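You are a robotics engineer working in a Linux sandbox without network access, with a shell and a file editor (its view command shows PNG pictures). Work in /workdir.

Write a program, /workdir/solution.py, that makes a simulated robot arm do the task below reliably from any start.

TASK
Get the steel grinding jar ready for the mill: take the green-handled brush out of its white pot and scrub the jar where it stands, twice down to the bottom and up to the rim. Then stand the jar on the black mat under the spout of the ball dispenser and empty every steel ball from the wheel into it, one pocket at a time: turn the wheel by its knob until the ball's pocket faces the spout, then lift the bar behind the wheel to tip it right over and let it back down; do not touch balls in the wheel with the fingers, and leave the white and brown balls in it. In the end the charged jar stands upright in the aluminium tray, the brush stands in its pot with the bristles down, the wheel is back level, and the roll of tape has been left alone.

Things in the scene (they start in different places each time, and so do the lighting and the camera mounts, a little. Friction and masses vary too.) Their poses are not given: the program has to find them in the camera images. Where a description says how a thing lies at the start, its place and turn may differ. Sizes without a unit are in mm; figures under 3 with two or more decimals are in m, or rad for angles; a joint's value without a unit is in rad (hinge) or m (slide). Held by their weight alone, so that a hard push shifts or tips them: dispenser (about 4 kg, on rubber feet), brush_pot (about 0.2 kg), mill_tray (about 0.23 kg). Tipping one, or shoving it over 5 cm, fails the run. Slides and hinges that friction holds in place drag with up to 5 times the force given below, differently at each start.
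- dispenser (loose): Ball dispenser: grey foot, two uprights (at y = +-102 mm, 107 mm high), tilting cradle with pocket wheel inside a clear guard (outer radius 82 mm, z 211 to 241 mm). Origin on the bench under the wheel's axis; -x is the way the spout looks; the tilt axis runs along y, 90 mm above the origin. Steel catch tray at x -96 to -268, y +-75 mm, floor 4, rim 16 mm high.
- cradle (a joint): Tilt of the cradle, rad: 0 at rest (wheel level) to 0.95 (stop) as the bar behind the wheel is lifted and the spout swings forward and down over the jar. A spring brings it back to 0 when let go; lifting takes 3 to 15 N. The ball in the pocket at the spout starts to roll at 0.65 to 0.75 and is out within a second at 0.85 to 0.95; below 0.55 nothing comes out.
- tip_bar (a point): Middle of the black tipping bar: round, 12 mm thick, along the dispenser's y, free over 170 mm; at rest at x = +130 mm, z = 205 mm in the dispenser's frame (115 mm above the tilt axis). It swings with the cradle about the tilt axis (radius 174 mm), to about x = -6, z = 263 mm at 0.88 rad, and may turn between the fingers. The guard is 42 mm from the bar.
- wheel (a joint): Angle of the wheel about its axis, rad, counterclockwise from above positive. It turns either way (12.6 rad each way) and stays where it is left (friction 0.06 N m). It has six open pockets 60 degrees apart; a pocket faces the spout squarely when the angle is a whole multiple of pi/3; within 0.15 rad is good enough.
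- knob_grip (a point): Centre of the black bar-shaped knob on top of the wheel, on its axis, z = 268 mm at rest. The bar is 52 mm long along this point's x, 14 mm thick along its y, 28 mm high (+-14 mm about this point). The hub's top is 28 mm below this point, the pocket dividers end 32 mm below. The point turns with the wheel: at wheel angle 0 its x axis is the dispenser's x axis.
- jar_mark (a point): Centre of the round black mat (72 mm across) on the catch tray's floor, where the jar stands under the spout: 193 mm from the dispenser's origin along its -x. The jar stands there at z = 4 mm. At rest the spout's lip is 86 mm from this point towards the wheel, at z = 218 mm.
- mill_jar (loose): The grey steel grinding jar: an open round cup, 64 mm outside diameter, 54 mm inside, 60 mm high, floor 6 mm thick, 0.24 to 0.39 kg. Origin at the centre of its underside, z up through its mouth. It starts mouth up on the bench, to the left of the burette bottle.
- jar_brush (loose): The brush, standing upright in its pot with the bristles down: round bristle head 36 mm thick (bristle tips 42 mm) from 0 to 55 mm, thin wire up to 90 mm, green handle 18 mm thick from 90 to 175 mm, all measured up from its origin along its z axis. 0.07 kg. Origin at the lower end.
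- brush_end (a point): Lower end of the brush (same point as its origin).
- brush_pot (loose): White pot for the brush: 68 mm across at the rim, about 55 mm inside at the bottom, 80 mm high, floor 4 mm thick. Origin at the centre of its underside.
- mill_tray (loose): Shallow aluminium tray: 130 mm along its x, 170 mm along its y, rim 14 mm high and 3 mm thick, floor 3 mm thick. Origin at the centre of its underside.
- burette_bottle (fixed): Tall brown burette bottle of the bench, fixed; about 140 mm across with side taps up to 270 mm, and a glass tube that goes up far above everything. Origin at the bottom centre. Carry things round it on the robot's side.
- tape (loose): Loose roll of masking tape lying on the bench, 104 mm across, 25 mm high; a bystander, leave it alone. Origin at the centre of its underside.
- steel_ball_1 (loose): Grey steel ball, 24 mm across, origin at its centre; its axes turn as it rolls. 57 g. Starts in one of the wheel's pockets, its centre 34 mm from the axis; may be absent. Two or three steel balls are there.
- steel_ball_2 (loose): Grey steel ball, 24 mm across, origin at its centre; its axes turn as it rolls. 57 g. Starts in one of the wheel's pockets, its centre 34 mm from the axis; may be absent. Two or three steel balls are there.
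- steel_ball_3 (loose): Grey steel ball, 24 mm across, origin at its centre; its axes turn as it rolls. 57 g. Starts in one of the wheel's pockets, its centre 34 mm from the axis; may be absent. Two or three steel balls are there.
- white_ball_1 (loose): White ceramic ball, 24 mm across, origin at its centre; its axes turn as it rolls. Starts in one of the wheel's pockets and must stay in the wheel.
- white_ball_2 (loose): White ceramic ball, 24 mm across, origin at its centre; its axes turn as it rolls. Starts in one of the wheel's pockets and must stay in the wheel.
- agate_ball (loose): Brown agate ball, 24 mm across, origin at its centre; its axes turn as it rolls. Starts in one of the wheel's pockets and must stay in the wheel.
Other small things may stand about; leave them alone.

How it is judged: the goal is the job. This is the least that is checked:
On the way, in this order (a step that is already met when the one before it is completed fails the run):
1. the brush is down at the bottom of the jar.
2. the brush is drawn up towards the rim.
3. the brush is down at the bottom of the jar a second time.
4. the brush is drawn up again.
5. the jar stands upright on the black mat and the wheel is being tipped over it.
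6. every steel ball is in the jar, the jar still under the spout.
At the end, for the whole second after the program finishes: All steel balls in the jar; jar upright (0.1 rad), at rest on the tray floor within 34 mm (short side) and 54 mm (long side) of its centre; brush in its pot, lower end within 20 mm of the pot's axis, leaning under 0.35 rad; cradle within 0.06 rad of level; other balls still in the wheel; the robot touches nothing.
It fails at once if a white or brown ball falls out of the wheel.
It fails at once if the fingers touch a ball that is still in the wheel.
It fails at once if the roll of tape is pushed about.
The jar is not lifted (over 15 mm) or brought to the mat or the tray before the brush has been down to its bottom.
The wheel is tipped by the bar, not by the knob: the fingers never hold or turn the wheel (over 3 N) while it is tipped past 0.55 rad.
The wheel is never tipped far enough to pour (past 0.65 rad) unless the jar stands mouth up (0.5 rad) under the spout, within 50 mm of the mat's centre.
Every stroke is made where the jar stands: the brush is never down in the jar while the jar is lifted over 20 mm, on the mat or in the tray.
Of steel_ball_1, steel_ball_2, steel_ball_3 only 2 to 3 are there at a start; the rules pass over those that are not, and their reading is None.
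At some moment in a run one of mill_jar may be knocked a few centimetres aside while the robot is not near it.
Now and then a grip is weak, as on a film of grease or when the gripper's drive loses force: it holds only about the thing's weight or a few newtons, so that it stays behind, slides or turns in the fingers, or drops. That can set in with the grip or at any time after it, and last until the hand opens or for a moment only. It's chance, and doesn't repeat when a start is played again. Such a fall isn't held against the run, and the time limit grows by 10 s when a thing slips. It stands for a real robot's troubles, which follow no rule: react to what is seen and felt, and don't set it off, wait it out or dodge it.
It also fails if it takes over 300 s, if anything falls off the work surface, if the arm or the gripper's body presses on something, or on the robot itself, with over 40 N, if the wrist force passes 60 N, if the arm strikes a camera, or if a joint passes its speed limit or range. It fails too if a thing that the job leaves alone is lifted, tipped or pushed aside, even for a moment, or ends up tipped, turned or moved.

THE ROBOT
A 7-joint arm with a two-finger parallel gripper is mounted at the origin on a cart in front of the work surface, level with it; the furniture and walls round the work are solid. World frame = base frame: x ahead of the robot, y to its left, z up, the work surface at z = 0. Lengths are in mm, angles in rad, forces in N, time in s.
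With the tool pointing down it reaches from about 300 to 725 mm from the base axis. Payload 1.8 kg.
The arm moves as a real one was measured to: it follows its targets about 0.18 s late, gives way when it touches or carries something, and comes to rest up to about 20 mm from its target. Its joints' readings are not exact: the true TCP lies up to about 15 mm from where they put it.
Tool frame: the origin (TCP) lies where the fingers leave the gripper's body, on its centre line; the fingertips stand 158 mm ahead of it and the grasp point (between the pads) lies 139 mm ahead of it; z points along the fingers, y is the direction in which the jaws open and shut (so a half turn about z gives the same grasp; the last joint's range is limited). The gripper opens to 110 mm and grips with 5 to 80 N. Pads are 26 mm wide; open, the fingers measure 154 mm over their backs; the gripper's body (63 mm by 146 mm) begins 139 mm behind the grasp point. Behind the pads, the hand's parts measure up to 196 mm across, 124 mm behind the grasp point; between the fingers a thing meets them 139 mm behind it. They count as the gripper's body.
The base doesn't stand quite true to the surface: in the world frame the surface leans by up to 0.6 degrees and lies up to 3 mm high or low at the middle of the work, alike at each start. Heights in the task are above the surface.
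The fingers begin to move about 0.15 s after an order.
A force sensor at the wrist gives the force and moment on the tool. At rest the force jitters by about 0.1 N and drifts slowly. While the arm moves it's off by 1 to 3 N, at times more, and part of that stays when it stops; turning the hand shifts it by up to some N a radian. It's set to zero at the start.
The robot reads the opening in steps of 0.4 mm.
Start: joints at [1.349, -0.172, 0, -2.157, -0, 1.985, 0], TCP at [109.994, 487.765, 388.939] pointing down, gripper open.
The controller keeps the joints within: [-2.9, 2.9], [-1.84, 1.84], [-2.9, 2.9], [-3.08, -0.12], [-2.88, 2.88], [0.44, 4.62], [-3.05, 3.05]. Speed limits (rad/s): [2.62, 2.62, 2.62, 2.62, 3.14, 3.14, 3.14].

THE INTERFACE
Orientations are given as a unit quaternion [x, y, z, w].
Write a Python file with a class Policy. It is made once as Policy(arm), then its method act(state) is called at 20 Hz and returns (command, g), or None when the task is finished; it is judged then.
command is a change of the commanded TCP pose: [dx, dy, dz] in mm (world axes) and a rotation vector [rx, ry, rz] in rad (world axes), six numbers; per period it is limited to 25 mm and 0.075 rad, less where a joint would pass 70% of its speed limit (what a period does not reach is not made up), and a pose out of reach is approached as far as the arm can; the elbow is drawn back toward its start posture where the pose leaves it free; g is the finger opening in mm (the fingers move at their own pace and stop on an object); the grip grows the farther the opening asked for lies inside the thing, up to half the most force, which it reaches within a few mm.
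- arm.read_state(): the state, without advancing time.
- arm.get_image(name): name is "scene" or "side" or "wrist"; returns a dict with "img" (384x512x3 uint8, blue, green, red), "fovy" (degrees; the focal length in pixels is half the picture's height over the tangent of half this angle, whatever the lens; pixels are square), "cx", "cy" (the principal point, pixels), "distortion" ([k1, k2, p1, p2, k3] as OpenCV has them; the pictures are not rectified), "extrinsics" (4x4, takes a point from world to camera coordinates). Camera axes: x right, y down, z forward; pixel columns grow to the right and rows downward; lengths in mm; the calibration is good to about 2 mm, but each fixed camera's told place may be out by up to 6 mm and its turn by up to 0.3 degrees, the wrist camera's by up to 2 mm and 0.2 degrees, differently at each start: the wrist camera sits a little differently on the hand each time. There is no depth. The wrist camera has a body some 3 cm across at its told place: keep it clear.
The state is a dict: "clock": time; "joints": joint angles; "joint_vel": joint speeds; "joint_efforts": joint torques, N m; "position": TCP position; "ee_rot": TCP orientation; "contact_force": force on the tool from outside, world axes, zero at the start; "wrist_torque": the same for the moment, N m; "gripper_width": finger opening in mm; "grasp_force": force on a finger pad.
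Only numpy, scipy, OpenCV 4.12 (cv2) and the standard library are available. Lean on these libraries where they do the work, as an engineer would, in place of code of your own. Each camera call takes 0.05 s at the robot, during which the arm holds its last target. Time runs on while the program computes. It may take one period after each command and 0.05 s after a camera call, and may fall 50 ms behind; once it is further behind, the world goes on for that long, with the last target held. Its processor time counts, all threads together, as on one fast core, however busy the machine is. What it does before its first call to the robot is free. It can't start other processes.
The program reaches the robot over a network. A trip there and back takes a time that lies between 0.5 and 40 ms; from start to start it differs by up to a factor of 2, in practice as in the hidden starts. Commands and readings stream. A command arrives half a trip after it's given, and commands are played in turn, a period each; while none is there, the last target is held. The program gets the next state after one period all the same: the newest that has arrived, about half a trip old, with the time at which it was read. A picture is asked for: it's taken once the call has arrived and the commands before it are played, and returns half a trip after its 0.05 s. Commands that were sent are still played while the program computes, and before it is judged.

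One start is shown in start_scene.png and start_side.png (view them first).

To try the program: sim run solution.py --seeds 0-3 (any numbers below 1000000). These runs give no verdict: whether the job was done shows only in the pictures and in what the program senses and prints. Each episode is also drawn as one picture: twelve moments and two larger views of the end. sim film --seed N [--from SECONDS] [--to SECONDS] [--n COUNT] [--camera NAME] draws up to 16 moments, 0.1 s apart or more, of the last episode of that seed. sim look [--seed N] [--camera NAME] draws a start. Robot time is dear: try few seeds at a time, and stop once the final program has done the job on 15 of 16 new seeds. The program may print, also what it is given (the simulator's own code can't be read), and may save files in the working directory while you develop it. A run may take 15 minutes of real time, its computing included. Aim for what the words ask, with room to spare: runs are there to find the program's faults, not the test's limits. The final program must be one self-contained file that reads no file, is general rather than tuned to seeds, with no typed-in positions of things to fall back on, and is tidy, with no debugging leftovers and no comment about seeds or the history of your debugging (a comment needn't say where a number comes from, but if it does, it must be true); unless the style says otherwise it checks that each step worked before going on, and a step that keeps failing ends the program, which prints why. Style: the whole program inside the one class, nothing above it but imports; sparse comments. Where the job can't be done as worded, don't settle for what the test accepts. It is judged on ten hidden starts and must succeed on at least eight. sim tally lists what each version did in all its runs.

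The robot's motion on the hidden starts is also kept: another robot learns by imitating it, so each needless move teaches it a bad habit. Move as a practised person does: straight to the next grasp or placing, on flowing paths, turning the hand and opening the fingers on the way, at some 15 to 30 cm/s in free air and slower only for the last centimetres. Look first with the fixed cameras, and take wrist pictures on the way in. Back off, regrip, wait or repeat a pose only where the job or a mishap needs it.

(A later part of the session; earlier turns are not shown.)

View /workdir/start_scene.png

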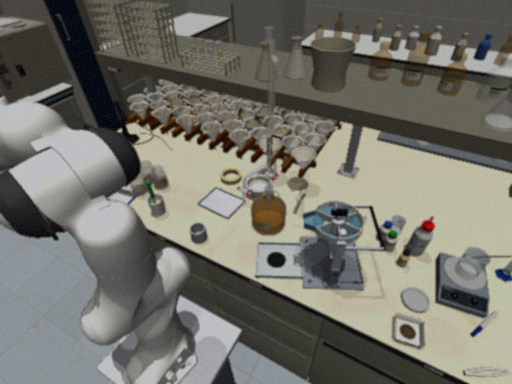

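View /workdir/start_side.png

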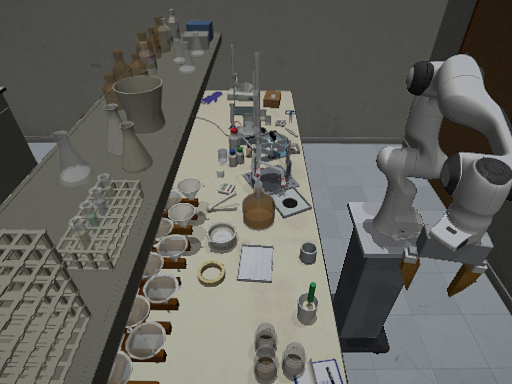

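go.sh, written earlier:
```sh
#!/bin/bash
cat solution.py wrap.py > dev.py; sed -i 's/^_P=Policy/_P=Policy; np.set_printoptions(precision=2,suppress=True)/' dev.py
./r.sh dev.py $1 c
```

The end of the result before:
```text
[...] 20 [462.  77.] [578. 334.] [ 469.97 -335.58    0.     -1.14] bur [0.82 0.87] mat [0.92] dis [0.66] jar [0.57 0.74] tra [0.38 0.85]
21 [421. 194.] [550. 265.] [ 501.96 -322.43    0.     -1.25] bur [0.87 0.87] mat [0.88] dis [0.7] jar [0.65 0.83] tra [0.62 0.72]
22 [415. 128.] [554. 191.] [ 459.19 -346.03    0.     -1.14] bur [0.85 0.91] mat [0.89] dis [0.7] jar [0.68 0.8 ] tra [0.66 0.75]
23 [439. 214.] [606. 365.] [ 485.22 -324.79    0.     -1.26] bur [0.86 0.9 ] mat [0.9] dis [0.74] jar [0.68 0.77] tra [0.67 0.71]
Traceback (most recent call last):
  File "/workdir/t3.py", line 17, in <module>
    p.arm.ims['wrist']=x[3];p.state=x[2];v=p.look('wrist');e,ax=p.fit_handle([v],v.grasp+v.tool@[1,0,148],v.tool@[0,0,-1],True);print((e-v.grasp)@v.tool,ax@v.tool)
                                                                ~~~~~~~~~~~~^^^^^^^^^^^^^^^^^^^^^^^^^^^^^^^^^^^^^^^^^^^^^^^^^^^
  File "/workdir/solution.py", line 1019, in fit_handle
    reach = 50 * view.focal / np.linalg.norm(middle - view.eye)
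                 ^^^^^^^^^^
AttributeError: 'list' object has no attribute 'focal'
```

```bash
cd /workdir && cat -n solution.py | sed -n 1,540p
```

```bash
cd /workdir && cat -n solution.py | sed -n 541,1100p
```

```bash
cd /workdir && cat go.sh wrap.py ed.py off.py cap.py t8.py ims.py ev.py; ls . old d | head -150; sim tally
```

```text
     1	from collections import deque
     2	from itertools import permutations, product
     3	from types import SimpleNamespace
     4	
     5	import cv2
     6	import numpy as np
     7	from scipy.optimize import least_squares, minimize
     8	from scipy.spatial.transform import Rotation
     9	
    10	
    11	class Policy:
    12	    """Scrubs the jar, charges it with the steel balls and stands it in the tray.
    13	
    14	    Hand poses are [x, y, z, yaw, lean about x, lean about y] of the grasp point, places of things
    15	    [x, y, z, yaw]. The steps of the job are generators that yield once per control period.
    16	    """
    17	
    18	    DT = 0.05
    19	    GRASP_DEPTH = 139.0
    20	    FAST, MEDIUM, SLOW, TURN = 240.0, 160.0, 100.0, 1.25
    21	    UP = np.array([0, 0, 1.0, 0, 0, 0])
    22	    HANDLE_GRIP, JAR_GRIP, KNOB_GRIP = 147.0, 39.0, 276.0
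    23	    JAR_OPEN, CARRY_HEIGHT = 92.0, 50.0
    24	    POCKET = np.pi / 3
    25	    BAR_RADIUS, BAR_REST, POUR = np.hypot(130, 115), np.arctan2(115, 130), 0.91
    26	    # Balls [x, y, z, radius] that wrap the bottle and its tap, from the bottle's foot.
    27	    BOTTLE = np.array([[0, 0, 50, 72], [0, 0, 100, 72], [0, 0, 250, 40], [0, 0, 330, 25], [-45, 22, 320, 10],
    28	                       [-88, 43, 304, 10], [-103, 53, 187, 6], [-100, 50, 215, 6], [-92, 62, 249, 16],
    29	                       [-98, 28, 248, 24]], float)
    30	
    31	    # Corners of a finger, from the middle of its pad.
    32	    FINGER = np.array([[15, -2, 21], [-15, -2, 21], [15, 5, 21], [15, -2, -90], [-20, -2, -90], [16, 40, -75],
    33	                       [16, 60, -110], [-20, 60, -110]], float)
    34	
    35	    MAT_DISC = np.array([[x, y, 4] for x in range(-28, 29, 4) for y in range(-28, 29, 4) if x * x + y * y < 850], float)
    36	
    37	    class Slip(Exception):
    38	        """The thing in the hand is not where the grip should keep it."""
    39	
    40	    def __init__(self, arm):
    41	        self.arm = arm
    42	        self.state = arm.read_state()
    43	        self.opening, self.held = 110.0, None
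    44	        self.goal = self.reference = self.sent = self.hand()
    45	        self.window = np.hanning(11)[1:-1] / np.hanning(11).sum()
    46	        self.trail = deque([self.goal] * len(self.window), len(self.window))
    47	        self.played = deque([self.goal] * 8, 8)
    48	        self.trim = np.zeros(6)
    49	        self.servo = np.eye(6)
    50	        self.lifts = deque([0.0] * 8, 8)
    51	        self.mount = self.gripped = None
    52	        self.steps = self.job()
    53	
    54	    def act(self, state):
    55	        periods = round((state["clock"] - self.state["clock"]) / self.DT)
    56	        self.played.extend([self.played[-1]] * max(periods - 1, 0) + [self.reference])
    57	        self.state = state
    58	        self.lifts.append(state["contact_force"][2])
    59	        try:
    60	            if self.held and abs(state["gripper_width"] - self.held) > 4.5:
    61	                self.held = None
    62	                self.steps.throw(self.Slip("the grip gave way"))
    63	            else:
    64	                next(self.steps)
    65	        except StopIteration:
    66	            return None
    67	        except RuntimeError as reason:
    68	            self.say(f"giving up: {reason}")
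    69	            return None
    70	        return self.follow(), self.opening
    71	
    72	    def say(self, text):
    73	        print(f"{self.state['clock']:5.1f} s  {text}")
    74	
    75	    # The job
    76	
    77	    def job(self):
    78	        self.survey()
    79	        yield from self.persist("scrubbing the jar", self.scrub)
    80	        yield from self.persist("standing the jar on the mat", self.jar_to_mat)
    81	        yield from self.charge()
    82	        yield from self.persist("standing the jar in the tray", self.jar_to_tray)
    83	        yield from self.arrive(8)
    84	        self.say("finished")
    85	
    86	    def persist(self, name, step, tries=5):
    87	        for _ in range(tries):
    88	            try:
    89	                return (yield from step())
    90	            except self.Slip as reason:
    91	                self.say(f"{name}: {reason}")
    92	                self.halt(everywhere=True)
    93	                self.held, self.servo = None, np.eye(6)
    94	        raise RuntimeError(f"{name} failed {tries} times")
    95	
    96	    # The brush
    97	
    98	    def scrub(self):
    99	        yield from self.take_brush()
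   100	        while self.strokes < 2:
   101	            yield from self.brush_into(self.jar, 6)
   102	            yield from self.move(self.goal + 54 * self.UP, 130)
   103	            if self.strokes == 0:
   104	                yield from self.arrive(6)
   105	                yield from self.check_brush()
   106	            self.strokes += 1
   107	        yield from self.brush_into(self.pot, 4)
   108	        yield from self.release(52)
   109	        yield from self.move(self.backed(self.goal, 85), self.MEDIUM)
   110	        self.brush = self.fit_handle(self.look("wrist"), self.pot[:3] + [0, 0, 4], np.array([0, 0, 1.0]))
   111	        self.say(f"DBG brush back {self.brush[0] - self.pot[:3]} {self.brush[1]}")
   112	        if np.linalg.norm(self.brush[0][:2] - self.pot[:2]) > 18:
   113	            raise self.Slip("the brush does not stand in its pot")
   114	
   115	    def cup_under(self, point, within):
   116	        return next((cup for cup in (self.pot, self.jar) if np.linalg.norm(point[:2] - cup[:2]) < within), None)
   117	
   118	    def handle_grasp(self):
   119	        end, axis = self.brush
   120	        grasp = self.pose(end + self.HANDLE_GRIP * axis, self.yaw, self.pitch)
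   121	        if axis[2] < np.cos(0.1):
   122	            grasp[4:] += Rotation.align_vectors(axis, [0, 0, 1])[0].as_rotvec()[:2]
   123	        return grasp
   124	
   125	    def take_brush(self):
   126	        first = self.gripped is None
   127	        self.opening = 52.0
   128	        if not first:
   129	            yield from self.wait(0.3)
   130	            yield from self.move(self.goal + max(0, 250 - self.goal[2]) * self.UP, self.MEDIUM)
   131	            yield from self.arrive(20)
   132	            self.spot_brush(self.look("side"), anywhere=False)
   133	        self.yaw, self.pitch = self.stance(self.jar, self.HANDLE_GRIP + np.array([6, 50, 95]), 18)
   134	        grasp = self.handle_grasp()
   135	        yield from self.move(self.backed(grasp, 115))
   136	        yield from self.move(self.backed(grasp, 68), self.SLOW)
   137	        view = self.look("wrist")
   138	        if first:
   139	            rim = np.vstack([self.ring(34, 80), self.ring(31, 80)])
   140	            pot, match = self.fit(view, rim, self.pot, [35, 35, 10, 0], "xyz")
   141	            self.say(f"DBG pot {pot - self.pot} {match:.2f}")
   142	            if match > 0.2:
   143	                shift = pot - self.pot
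   144	                self.pot, self.jar, self.bottle = pot, self.jar + shift, self.bottle + shift
   145	                self.brush = (pot[:3] + [0, 0, 4], self.brush[1])
   146	        self.brush = self.fit_handle(view, *self.brush)
   147	        self.say(f"DBG brush {self.brush[0] - self.pot[:3]} {self.brush[1]}")
   148	        grasp = self.handle_grasp()
   149	        yield from self.move(self.backed(grasp, 50), self.SLOW)
   150	        yield from self.move(grasp, 120)
   151	        yield from self.arrive(6)
   152	        yield from self.grip(18)
   153	        view = self.look("wrist")
   154	        end, axis = self.fit_handle(view, *self.brush, in_hand=True)
   155	        # The brush still stands on its end, which calibrates the length that the camera sees.
   156	        self.overhang = (self.brush[0] - end) @ axis
   157	        self.gripped = ((end - view.grasp) @ view.tool, axis @ view.tool)
   158	        self.carried = (self.gripped[0] + self.overhang * self.gripped[1], self.gripped[1])
   159	        self.say(f"DBG gripped {self.carried} {self.overhang:.1f}")
   160	
   161	    def brush_at(self, point):
   162	        """The hand pose that holds the brush upright with its end at point."""
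   163	        end, axis = self.carried
   164	        pose = self.pose(point, self.yaw, np.arctan2(-axis[0], -axis[2]))
   165	        pose[:3] -= self.attitude(pose).apply(end)
   166	        return pose
   167	
   168	    def brush_end(self):
   169	        hand = self.hand()
   170	        return hand[:3] + self.attitude(hand).apply(self.carried[0])
   171	
   172	    def check_brush(self):
   173	        """Measures the brush in the hand; if it has slid, stands it back in the cup for a new grip."""
   174	        view = self.look("wrist")
   175	        end, axis = self.fit_handle(view, view.grasp + view.tool @ self.gripped[0], view.tool @ self.gripped[1], True)
   176	        slid = (self.gripped[0] - (end - view.grasp) @ view.tool) @ self.gripped[1]
   177	        end = end + self.overhang * axis
   178	        self.carried = ((end - view.grasp) @ view.tool, axis @ view.tool)
   179	        self.say(f"DBG in hand {self.carried[0]} {self.carried[1]} slid {slid:.1f}")
   180	        cup = self.cup_under(end, 14)
   181	        if abs(slid) > 8 and cup is not None and end[2] < cup[2] + 60:
   182	            self.halt()
   183	            yield from self.touch_down(self.brush_at(np.r_[end[:2], cup[2] + 5]))
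   184	            raise self.Slip(f"the brush slid {slid:.0f} mm in the fingers")
   185	        self.cover(view, self.brush_surface(end, axis, [(22, 0), (22, 55), (10, 175)]))
   186	        return view
   187	
   188	    def brush_into(self, cup, floor):
   189	        """Brings the brush over the cup unless it is in it, and lowers it to the cup's floor."""
   190	        end = self.brush_end()
   191	        if np.linalg.norm(end[:2] - cup[:2]) > 30:
   192	            clear = self.rim(self.pot if cup is self.jar else self.jar)
   193	            yield from self.move(self.brush_at(np.r_[end[:2], clear + 24]), self.MEDIUM)
   194	            yield from self.check_brush()
   195	            yield from self.move(self.brush_at(np.r_[end[:2], clear + 38]), self.MEDIUM)
   196	            yield from self.aim_brush(cup)
   197	        for _ in range(4):
   198	            touched = yield from self.touch_down(self.brush_at(cup[:3] + [0, 0, floor]))
   199	            if not touched:
   200	                yield from self.check_brush()
   201	            height = self.brush_end()[2] - cup[2] - floor
   202	            self.say(f"DBG touched {touched} at {height:.1f} lateral {self.brush_end()[:2] - cup[:2]}")
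   203	            if height < 12:
   204	                return
   205	            self.say("the brush did not reach the floor")
   206	            yield from self.move(self.brush_at(np.r_[self.brush_end()[:2], self.rim(cup) + 38]), self.MEDIUM)
   207	            yield from self.aim_brush(cup)
   208	        raise RuntimeError("the brush does not go into its cup")
   209	
   210	    def rim(self, cup):
   211	        return cup[2] + (60 if cup is self.jar else 80)
   212	
   213	    def aim_brush(self, cup):
   214	        for _ in range(4):
   215	            yield from self.move(self.brush_at(np.r_[cup[:2], self.rim(cup) + 40]), 210)
   216	            yield from self.move(self.brush_at(np.r_[cup[:2], self.rim(cup) + 20]), 70)
   217	            yield from self.arrive(25)
   218	            view = yield from self.check_brush()
   219	            if cup is self.pot or self.locate_jar(view, "xy", 15):
   220	                break
   221	        else:
   222	            raise RuntimeError("the hand's camera does not find the jar")
   223	        yield from self.move(self.brush_at(np.r_[cup[:2], self.rim(cup) + 12]), self.SLOW)
   224	        yield from self.wait(1.0, lambda: np.linalg.norm(self.brush_end()[:2] - cup[:2]) < 5)
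   225	
   226	    # The jar
   227	
   228	    def obstacles(self):
   229	        pot = [[*self.pot[:2], z, radius] for z, radius in ((25, 36), (60, 38))]
   230	        handle = [[*(self.brush[0] + along * self.brush[1]), 12] for along in (110, 140, 170)]
   231	        spout = [[*self.on_dispenser(x, z, y), 8] for x, z in ((-105, 218), (-90, 240)) for y in (-25, 0, 25)]
   232	        return np.vstack([self.BOTTLE + np.r_[self.bottle[:3], 0], spout, *([pot, handle] if self.strokes > 1 else [])])
   233	
   234	    def stance(self, place, heights, opening):
   235	        """Yaw and pitch, near those wanted at the mat, with which the hand clears the obstacles over place."""
   236	        # Finger, body, camera and wrist as boxes: centre and half size, from the grasp point.
   237	        boxes = np.array([[0, opening / 2 + 12, -45, 15, 12, 64], [0, 0, -168, 32, max(73, opening / 2 + 43), 60],
   238	                          [62, 0, -203, 30, 28, 28], [0, 0, -310, 50, 50, 85]])
   239	        wanted, obstacles = self.dispenser[3] + np.pi, self.obstacles()
   240	        options = np.array(list(product(wanted + np.linspace(-1, 1, 21), np.linspace(0, 0.45, 4))))
   241	        options = options[np.abs(np.arctan2(place[1], place[0]) - options[:, 0]) < 2.7]
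   242	        tools = self.attitude(np.array([self.pose(place, *option) for option in options])).as_matrix()
   243	        points = np.vstack([obstacles[:, :3] - place[:3] - [0, 0, height] for height in heights]) @ tools
   244	        points[..., 1] = np.abs(points[..., 1])
   245	        gaps = np.linalg.norm(np.maximum(np.abs(points[:, :, None] - boxes[:, :3]) - boxes[:, 3:], 0), axis=-1)
   246	        gaps = (gaps.min(2) - np.tile(obstacles[:, 3], len(heights))).min(1)
   247	        best = np.argmin(np.abs(options[:, 0] - wanted) + 4 * options[:, 1] + 0.3 * np.maximum(20 - gaps, 0))
   248	        self.say(f"DBG stance {options[best]} wanted {wanted:.2f} gap {gaps[best]:.0f}")
   249	        return options[best]
   250	
   251	    def locate_jar(self, view, free, within):
   252	        """Updates the jar's place; True if the wrist picture shows it within reach of where it was expected."""
   253	        self.cover(view, self.placed(np.vstack([self.ring(37, 0), self.ring(37, 80)]), self.pot)[0])
   254	        near, far = (self.fit(view, self.jar_outline(view, self.jar), self.jar, [reach, reach, 0, 0], "xy")
   255	                     for reach in (16, 66))
   256	        self.say(f"DBG near {near[1]:.2f} far {far[1]:.2f}")
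   257	        place, match = near if near[1] > 0.7 * far[1] else far
   258	        if "z" in free:
   259	            place, match = self.fit(view, self.jar_outline(view, place), place, [4, 4, 10, 0], free)
   260	        self.say(f"DBG jar {place - self.jar} {match:.2f}")
   261	        found = match > (0.3 if "z" in free else 0.17)
   262	        if not found:
   263	            places = self.grid(self.jar, [120, 120, 0, 0], [6, 6, 1, 1])
   264	            place, match = max(self.spot_jar([self.look("scene"), self.look("side")], places), key=lambda seen: seen[1])
< truncated lines 265-296 >
...iew, self.jar), self.jar, [8, 8, 5, 0], "xyz")
   297	        self.say(f"DBG gripped {place - self.jar} {match:.2f}")
   298	        self.jar[:] = place
   299	        self.gripped = self.carried = (place[:3] - view.grasp) @ view.tool
   300	
   301	    def jar_at(self, point, yaw):
   302	        pose = self.pose(point, yaw, self.pitch)
   303	        pose[:3] -= self.attitude(pose).apply(self.carried)
   304	        return pose
   305	
   306	    def check_jar(self):
   307	        """Measures the jar in the hand; if it has slid, stands it down for a new grip."""
   308	        view = self.look("wrist")
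   309	        expected = np.r_[view.grasp + view.tool @ self.gripped, 0]
   310	        place, match = self.fit(view, self.jar_outline(view, expected), expected - [0, 0, 15, 0], [6, 6, 20, 0], "xyz")
   311	        self.say(f"DBG jar in hand {place - expected} {match:.2f}")
   312	        if match < 0.22 or expected[2] - place[2] > 7:
   313	            self.halt(everywhere=True)
   314	            yield from self.touch_down(self.hand() - max(place[2] - self.jar[2], 0) * self.UP)
   315	            raise self.Slip("the jar slid in the fingers")
   316	        self.carried = (place[:3] - view.grasp) @ view.tool
   317	        self.cover(view, self.placed(np.vstack([self.ring(34, -1), self.ring(34, 60)]), place)[0])
   318	        return view
   319	
   320	    def carry(self, route, yaw):
   321	        """Lifts the jar a little and takes it along the route, looking whenever its weight is missed."""
   322	        z = self.jar[2] + self.CARRY_HEIGHT
   323	        yield from self.move(self.jar_at(np.r_[self.jar[:2], z], self.yaw), 130)
   324	        yield from self.arrive(28)
   325	        yield from self.check_jar()
   326	        points = np.array([self.jar[:2], *route])
   327	        covered = np.cumsum(np.linalg.norm(np.diff(points, axis=0), axis=1))
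   328	        looked = self.state["clock"]
   329	
   330	        def light():
   331	            self.jar[:2] = self.hand()[:2]
   332	            return self.state["clock"] > looked + 0.5 and np.mean(self.lifts) > self.unloaded - 0.8
   333	        for point, share in zip(points[1:], covered / max(covered[-1], 1)):
   334	            target = self.jar_at(np.r_[point, z], self.yaw + (yaw - self.yaw) * share)
   335	            while (yield from self.move(target, 210, light)):
   336	                self.say("DBG light")
   337	                yield from self.check_jar()
   338	                looked = self.state["clock"]
   339	        self.yaw, self.jar[:2] = yaw, points[-1]
   340	
   341	    def lane(self, start, goal):
   342	        """Waypoints that take the jar round the bottle's tap on the robot's side, and round the pot."""
   343	        x, y = self.bottle[0] - 215, self.bottle[1] + 45
   344	        low, high = sorted([start[1], goal[1]])
   345	        route = [np.array([x, np.clip(y + side, low, high)]) for side in (-70, 85) if low < y + 85 and high > y - 70]
   346	        route = [start[:2], *(route if start[1] < goal[1] else route[::-1]), goal[:2]]
   347	        along = (route[-1] - route[-2]) / max(np.linalg.norm(route[-1] - route[-2]), 1)
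   348	        ahead = np.clip((self.pot[:2] - route[-2]) @ along, 0, np.linalg.norm(route[-1] - route[-2]))
   349	        away = route[-2] + ahead * along - self.pot[:2]
   350	        if np.linalg.norm(away) < 110:
   351	            route.insert(-1, self.pot[:2] + 120 * away / np.linalg.norm(away))
   352	        return route[1:]
   353	
   354	    def stand_jar(self, place, see):
   355	        """Refines place with the jar in hand over it, stands the jar there, lets go and looks at it.
   356	
   357	        Returns the jar's offset from place, in the frame of place.
   358	        """
   359	        place[2] = self.jar[2] - 2
   360	        yield from self.move(self.goal - 8 * self.UP, 40)
   361	        yield from self.arrive(12)
   362	        see((yield from self.check_jar()), 26)
   363	        bottom = self.jar_at(place[:3] + [0, 0, 4], self.yaw)
   364	        self.jar[:3] = place[:3] + [0, 0, 4]
   365	        yield from self.move(bottom + 18 * self.UP, 70)
   366	        touched = yield from self.touch_down(bottom)
   367	        self.say(f"DBG down {touched} {self.hand() - bottom}")
   368	        self.jar[:3] += (self.hand() - bottom)[:3]
   369	        yield from self.release(self.JAR_OPEN)
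   370	        yield from self.move(self.backed(self.goal, 60), self.MEDIUM)
   371	        yield from self.move(self.pose(self.goal[:3] + [0, 0, 55], self.yaw), 200)
   372	        view = self.look("wrist")
   373	        if not self.locate_jar(view, "xyz", np.inf):
   374	            raise self.Slip("the jar does not stand where it was put")
   375	        self.cover(view, self.placed(np.vstack([self.ring(33, 0), self.ring(33, 60)]), self.jar)[0])
   376	        place[2] = self.jar[2] - 4
   377	        see(view, 16)
   378	        offset = Rotation.from_euler("z", -place[3]).apply((self.jar - place)[:3])[:2]
   379	        self.say(f"DBG stands {offset}")
   380	        return offset
   381	
   382	    def see_mat(self, view, reach):
   383	        """Refines the mat's place from the rim of its tray and from as much of its own black edge as shows."""
   384	        places = self.grid(self.mat, [reach, reach, 0, 0], [1, 1, 1, 1])
   385	        light = np.where(view.clear, np.log(view.image[..., 1] + 10.0), np.nan).astype(np.float32)
   386	        outer, inner = (self.sample(light, self.project(view, self.placed(self.ring(radius, 4, 48), places)))
   387	                        for radius in (37.5, 34.5))
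   388	        steel = self.sample(view.image[..., 1], self.project(view, self.placed(self.box(-60, 0, 60, 4), self.mat)))
   389	        black = np.log(0.62 * np.percentile(steel, 20) + 10)
   390	        edge = np.nansum(np.clip(outer - inner, 0, 0.6) * (inner < black), axis=1) / 48
   391	        rim = self.match(view, np.vstack([self.box(-75, 97, 75, 16), self.box(-72.5, 94.5, 72.5, 16)]), places)
   392	        best = np.argmax(3 * edge + rim)
   393	        self.say(f"DBG mat {places[best] - self.mat} edge {edge[best]:.3f} rim {rim[best]:.2f}")
   394	        self.mat[:] = places[best]
   395	
   396	    def see_tray(self, view, reach):
   397	        seen, match = self.fit(view, self.box(-64, 64, 84, 14, 18), self.tray, [reach, reach, 0, 0], "xyr")
   398	        self.say(f"DBG tray {seen - self.tray} {match:.2f}")
   399	        if match > 0.15:
   400	            self.tray[:] = seen
   401	
   402	    def jar_to_mat(self):
   403	        yield from self.take_jar()
   404	        # Just beyond the mat's middle, its edge shows past the jar.
   405	        beyond = self.mat[:3] + 8 * self.heading(self.mat[3])
   406	        near = np.linalg.norm((self.jar - self.mat)[:2]) < 90
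   407	        yield from self.carry([self.mat[:2]] if near else self.lane(self.jar, beyond), self.mat[3] + np.pi)
   408	        offset = yield from self.stand_jar(self.mat, self.see_mat)
   409	        if np.linalg.norm(offset) > 8.5:
   410	            raise self.Slip("the jar is not in the middle of the mat")
   411	        yield from self.move(self.pose(np.r_[self.goal[:2], 305], self.yaw))
   412	        yield from self.move(self.over(-120, 350, np.pi))
   413	
   414	    def mat_brightness(self, view, mat):
   415	        return self.sample(view.image[..., 1], self.project(view, mat[:3] + self.MAT_DISC[None]))[0]
   416	
   417	    def jar_on_mat(self):
   418	        """A jar that has been moved bares the black mat to one of the fixed cameras."""
   419	        bare = [np.mean(self.mat_brightness(self.look(name), mat) < 1.15 * black + 6)
   420	                for name, (mat, black) in self.mat_seen.items()]
   421	        self.say(f"DBG on mat {np.array(bare)}")
   422	        self.jar_moved = max(bare) > 0.22
   423	        return not self.jar_moved
   424	
   425	    def jar_to_tray(self):
   426	        yield from self.take_jar()
   427	        yaw = self.stance(self.tray, [self.JAR_GRIP], self.JAR_OPEN)[0]
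   428	        yield from self.carry(self.lane(self.jar, self.tray), yaw)
   429	        offset = yield from self.stand_jar(self.tray, self.see_tray)
   430	        if abs(offset[0]) > 24 or abs(offset[1]) > 40:
   431	            raise self.Slip("the jar is not well inside the tray")
   432	
   433	    # The dispenser
   434	
   435	    def on_dispenser(self, x, z, y=0):
   436	        return self.placed(np.array([[x, y, z]]), self.dispenser)[0, 0]
   437	
   438	    def over(self, x, z, turn):
   439	        return self.pose(self.on_dispenser(x, z), self.dispenser[3] + turn)
   440	
   441	    def turn_now(self):
   442	        return self.goal[3] - self.dispenser[3]
   443	
   444	    def charge(self):
   445	        self.angle, self.steel_tone, self.pours = None, None, np.zeros(6, int)
   446	        self.colours, self.jar_moved = [[] for _ in range(6)], False
   447	        yield from self.view_wheel(self.turn_now())
   448	        for _ in range(16):
   449	            kinds = self.pocket_kinds()
   450	            self.say(f"pockets: {', '.join(kinds)}")
   451	            steel = [k for k in range(6) if kinds[k] == "steel"]
   452	            if not steel:
   453	                if "unseen" not in kinds:
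   454	                    break
   455	                yield from self.view_wheel(self.next_turn())
   456	                continue
   457	            pocket, grasp, spin, bar = self.plan(steel, self.angle, self.turn_now())
   458	            if self.pours[pocket] > 2:
   459	                raise RuntimeError("a steel ball does not leave its pocket")
   460	            if spin and not (yield from self.spin_wheel(grasp, spin)):
   461	                yield from self.view_wheel(self.turn_now())
   462	                continue
   463	            yield from self.pour(pocket, bar)
   464	            if self.jar_moved:
   465	                self.say("the jar has been moved off the mat")
   466	                self.opening = self.JAR_OPEN
   467	                yield from self.move(self.over(-170, 335, np.pi))
   468	                yield from self.move(self.over(-193, 290, np.pi), self.MEDIUM)
   469	                self.locate_jar(self.look("wrist"), "xy", np.inf)
   470	                yield from self.persist("standing the jar on the mat", self.jar_to_mat)
   471	                self.jar_moved = False
   472	            kinds = self.pocket_kinds()
   473	            yield from self.view_wheel(self.next_turn(), leaving="steel" not in kinds and kinds.count("unseen") == 1)
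   474	        else:
   475	            raise RuntimeError("the wheel is still not empty of steel balls")
   476	        if kinds.count("white") != 2 or kinds.count("agate") != 1:
   477	            raise RuntimeError("the white and brown balls are not all in the wheel")
   478	        yield from self.move(self.over(-150, 335, np.pi))
   479	
   480	    def next_turn(self):
   481	        """How to hold the hand over the wheel: for the next ball, else so that the knob hides no unseen pocket."""
   482	        kinds = self.pocket_kinds()
   483	        steel = [k for k in range(6) if kinds[k] == "steel"]
   484	        if steel:
   485	            return self.plan(steel, self.angle, self.turn_now())[1]
   486	        unseen = self.angle + np.pi + self.POCKET * np.flatnonzero(np.array(kinds) == "unseen")
   487	        turns = np.linspace(np.pi, -np.pi / 2, 19)
   488	        return turns[np.argmin((np.abs(self.wrap(turns[:, None] - unseen)) > 1.7).sum(1))]
   489	
   490	    def plan(self, pockets, angle, turn):
   491	        """First step of the order that turns the hand least: pocket, hand on the knob, spin, hand on the bar."""
   492	        toward = np.arctan2(self.dispenser[1], self.dispenser[0]) - self.dispenser[3]
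   493	
   494	        def search(order, angle, turn):
   495	            if not order:
   496	                return abs(turn - np.pi), None
   497	            short = self.wrap(-order[0] * self.POCKET - angle)
   498	            if abs(short) < 0.06:
   499	                ways = [(None, 0)]
   500	            else:
   501	                ways = [(self.wrap(angle, np.pi) + half * np.pi, spin) for half in (-1, 0, 1)
   502	                        for spin in (short, short - np.sign(short) * 2 * np.pi) if abs(spin) < 4.3]
   503	                ways = [(grasp, spin) for grasp, spin in ways
   504	                        if max(abs(toward - grasp), abs(toward - grasp - spin)) < 2.85]
   505	            options = [(np.inf, None)]
   506	            for grasp, spin in ways:
   507	                start = turn if grasp is None else grasp
   508	                bar = np.pi / 2 * (1 if start + spin > -0.3 else -1)
   509	                cost = abs(start - turn) + 1.2 * abs(spin) + abs(bar - start - spin)
   510	                options.append((cost + search(order[1:], angle + spin, bar)[0],
   511	                                (order[0], bar if grasp is None else grasp, spin, bar)))
   512	            return min(options, key=lambda option: option[0])
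   513	        return min((search(order, angle, turn) for order in permutations(pockets)), key=lambda option: option[0])[1]
   514	
   515	    def view_wheel(self, turn, leaving=False):
   516	        self.opening = self.JAR_OPEN
   517	        yield from self.move(self.over(0, 340, turn), 200)
   518	        if leaving:
   519	            yield from self.move(self.over(-50, 340, turn), self.MEDIUM)
   520	        else:
   521	            yield from self.move(self.over(0, 315, turn), 70)
   522	            yield from self.arrive(25, turned=0.3)
   523	        for _ in range(3):
   524	            if self.read_wheel(self.look("wrist")):
   525	                return
   526	            yield from self.move(self.over(0, 345, turn), self.MEDIUM)
   527	            yield from self.arrive(5)
   528	        raise RuntimeError("the wheel is not to be seen level")
   529	
   530	    def read_wheel(self, view):
   531	        """Updates the dispenser's place, the wheel's angle and what is known of the pockets."""
   532	        spokes, cradle = self.spoke_outline(), self.cradle_outline()
   533	        first = self.angle is None
   534	        guess = self.dispenser + (np.r_[self.mat[:3] - self.mat_seen["scene"][0][:3], 0] if first else 0)
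   535	        place = self.fit(view, cradle, guess, [20, 20, 10, 0] if first else [6, 6, 5, 0], "xyz")[0]
   536	        turns = place + np.outer(np.arange(-0.52, 0.52, 0.01) + (self.angle or 0), [0, 0, 0, 1])
   537	        wheel = self.fit(view, spokes, turns[np.argmax(self.match(view, spokes, turns))], [3, 3, 0, 0], "xyr")[0]
   538	        angle = wheel[3] - place[3]
   539	        turned = np.hstack([self.placed(spokes[:, i:i + 3], [0, 0, 0, angle])[0] for i in (0, 3)])
   540	        place, match = self.fit(view, np.vstack([turned, cradle]), np.r_[wheel[:3], place[3]], [2, 2, 5, 0], "xyz")
```

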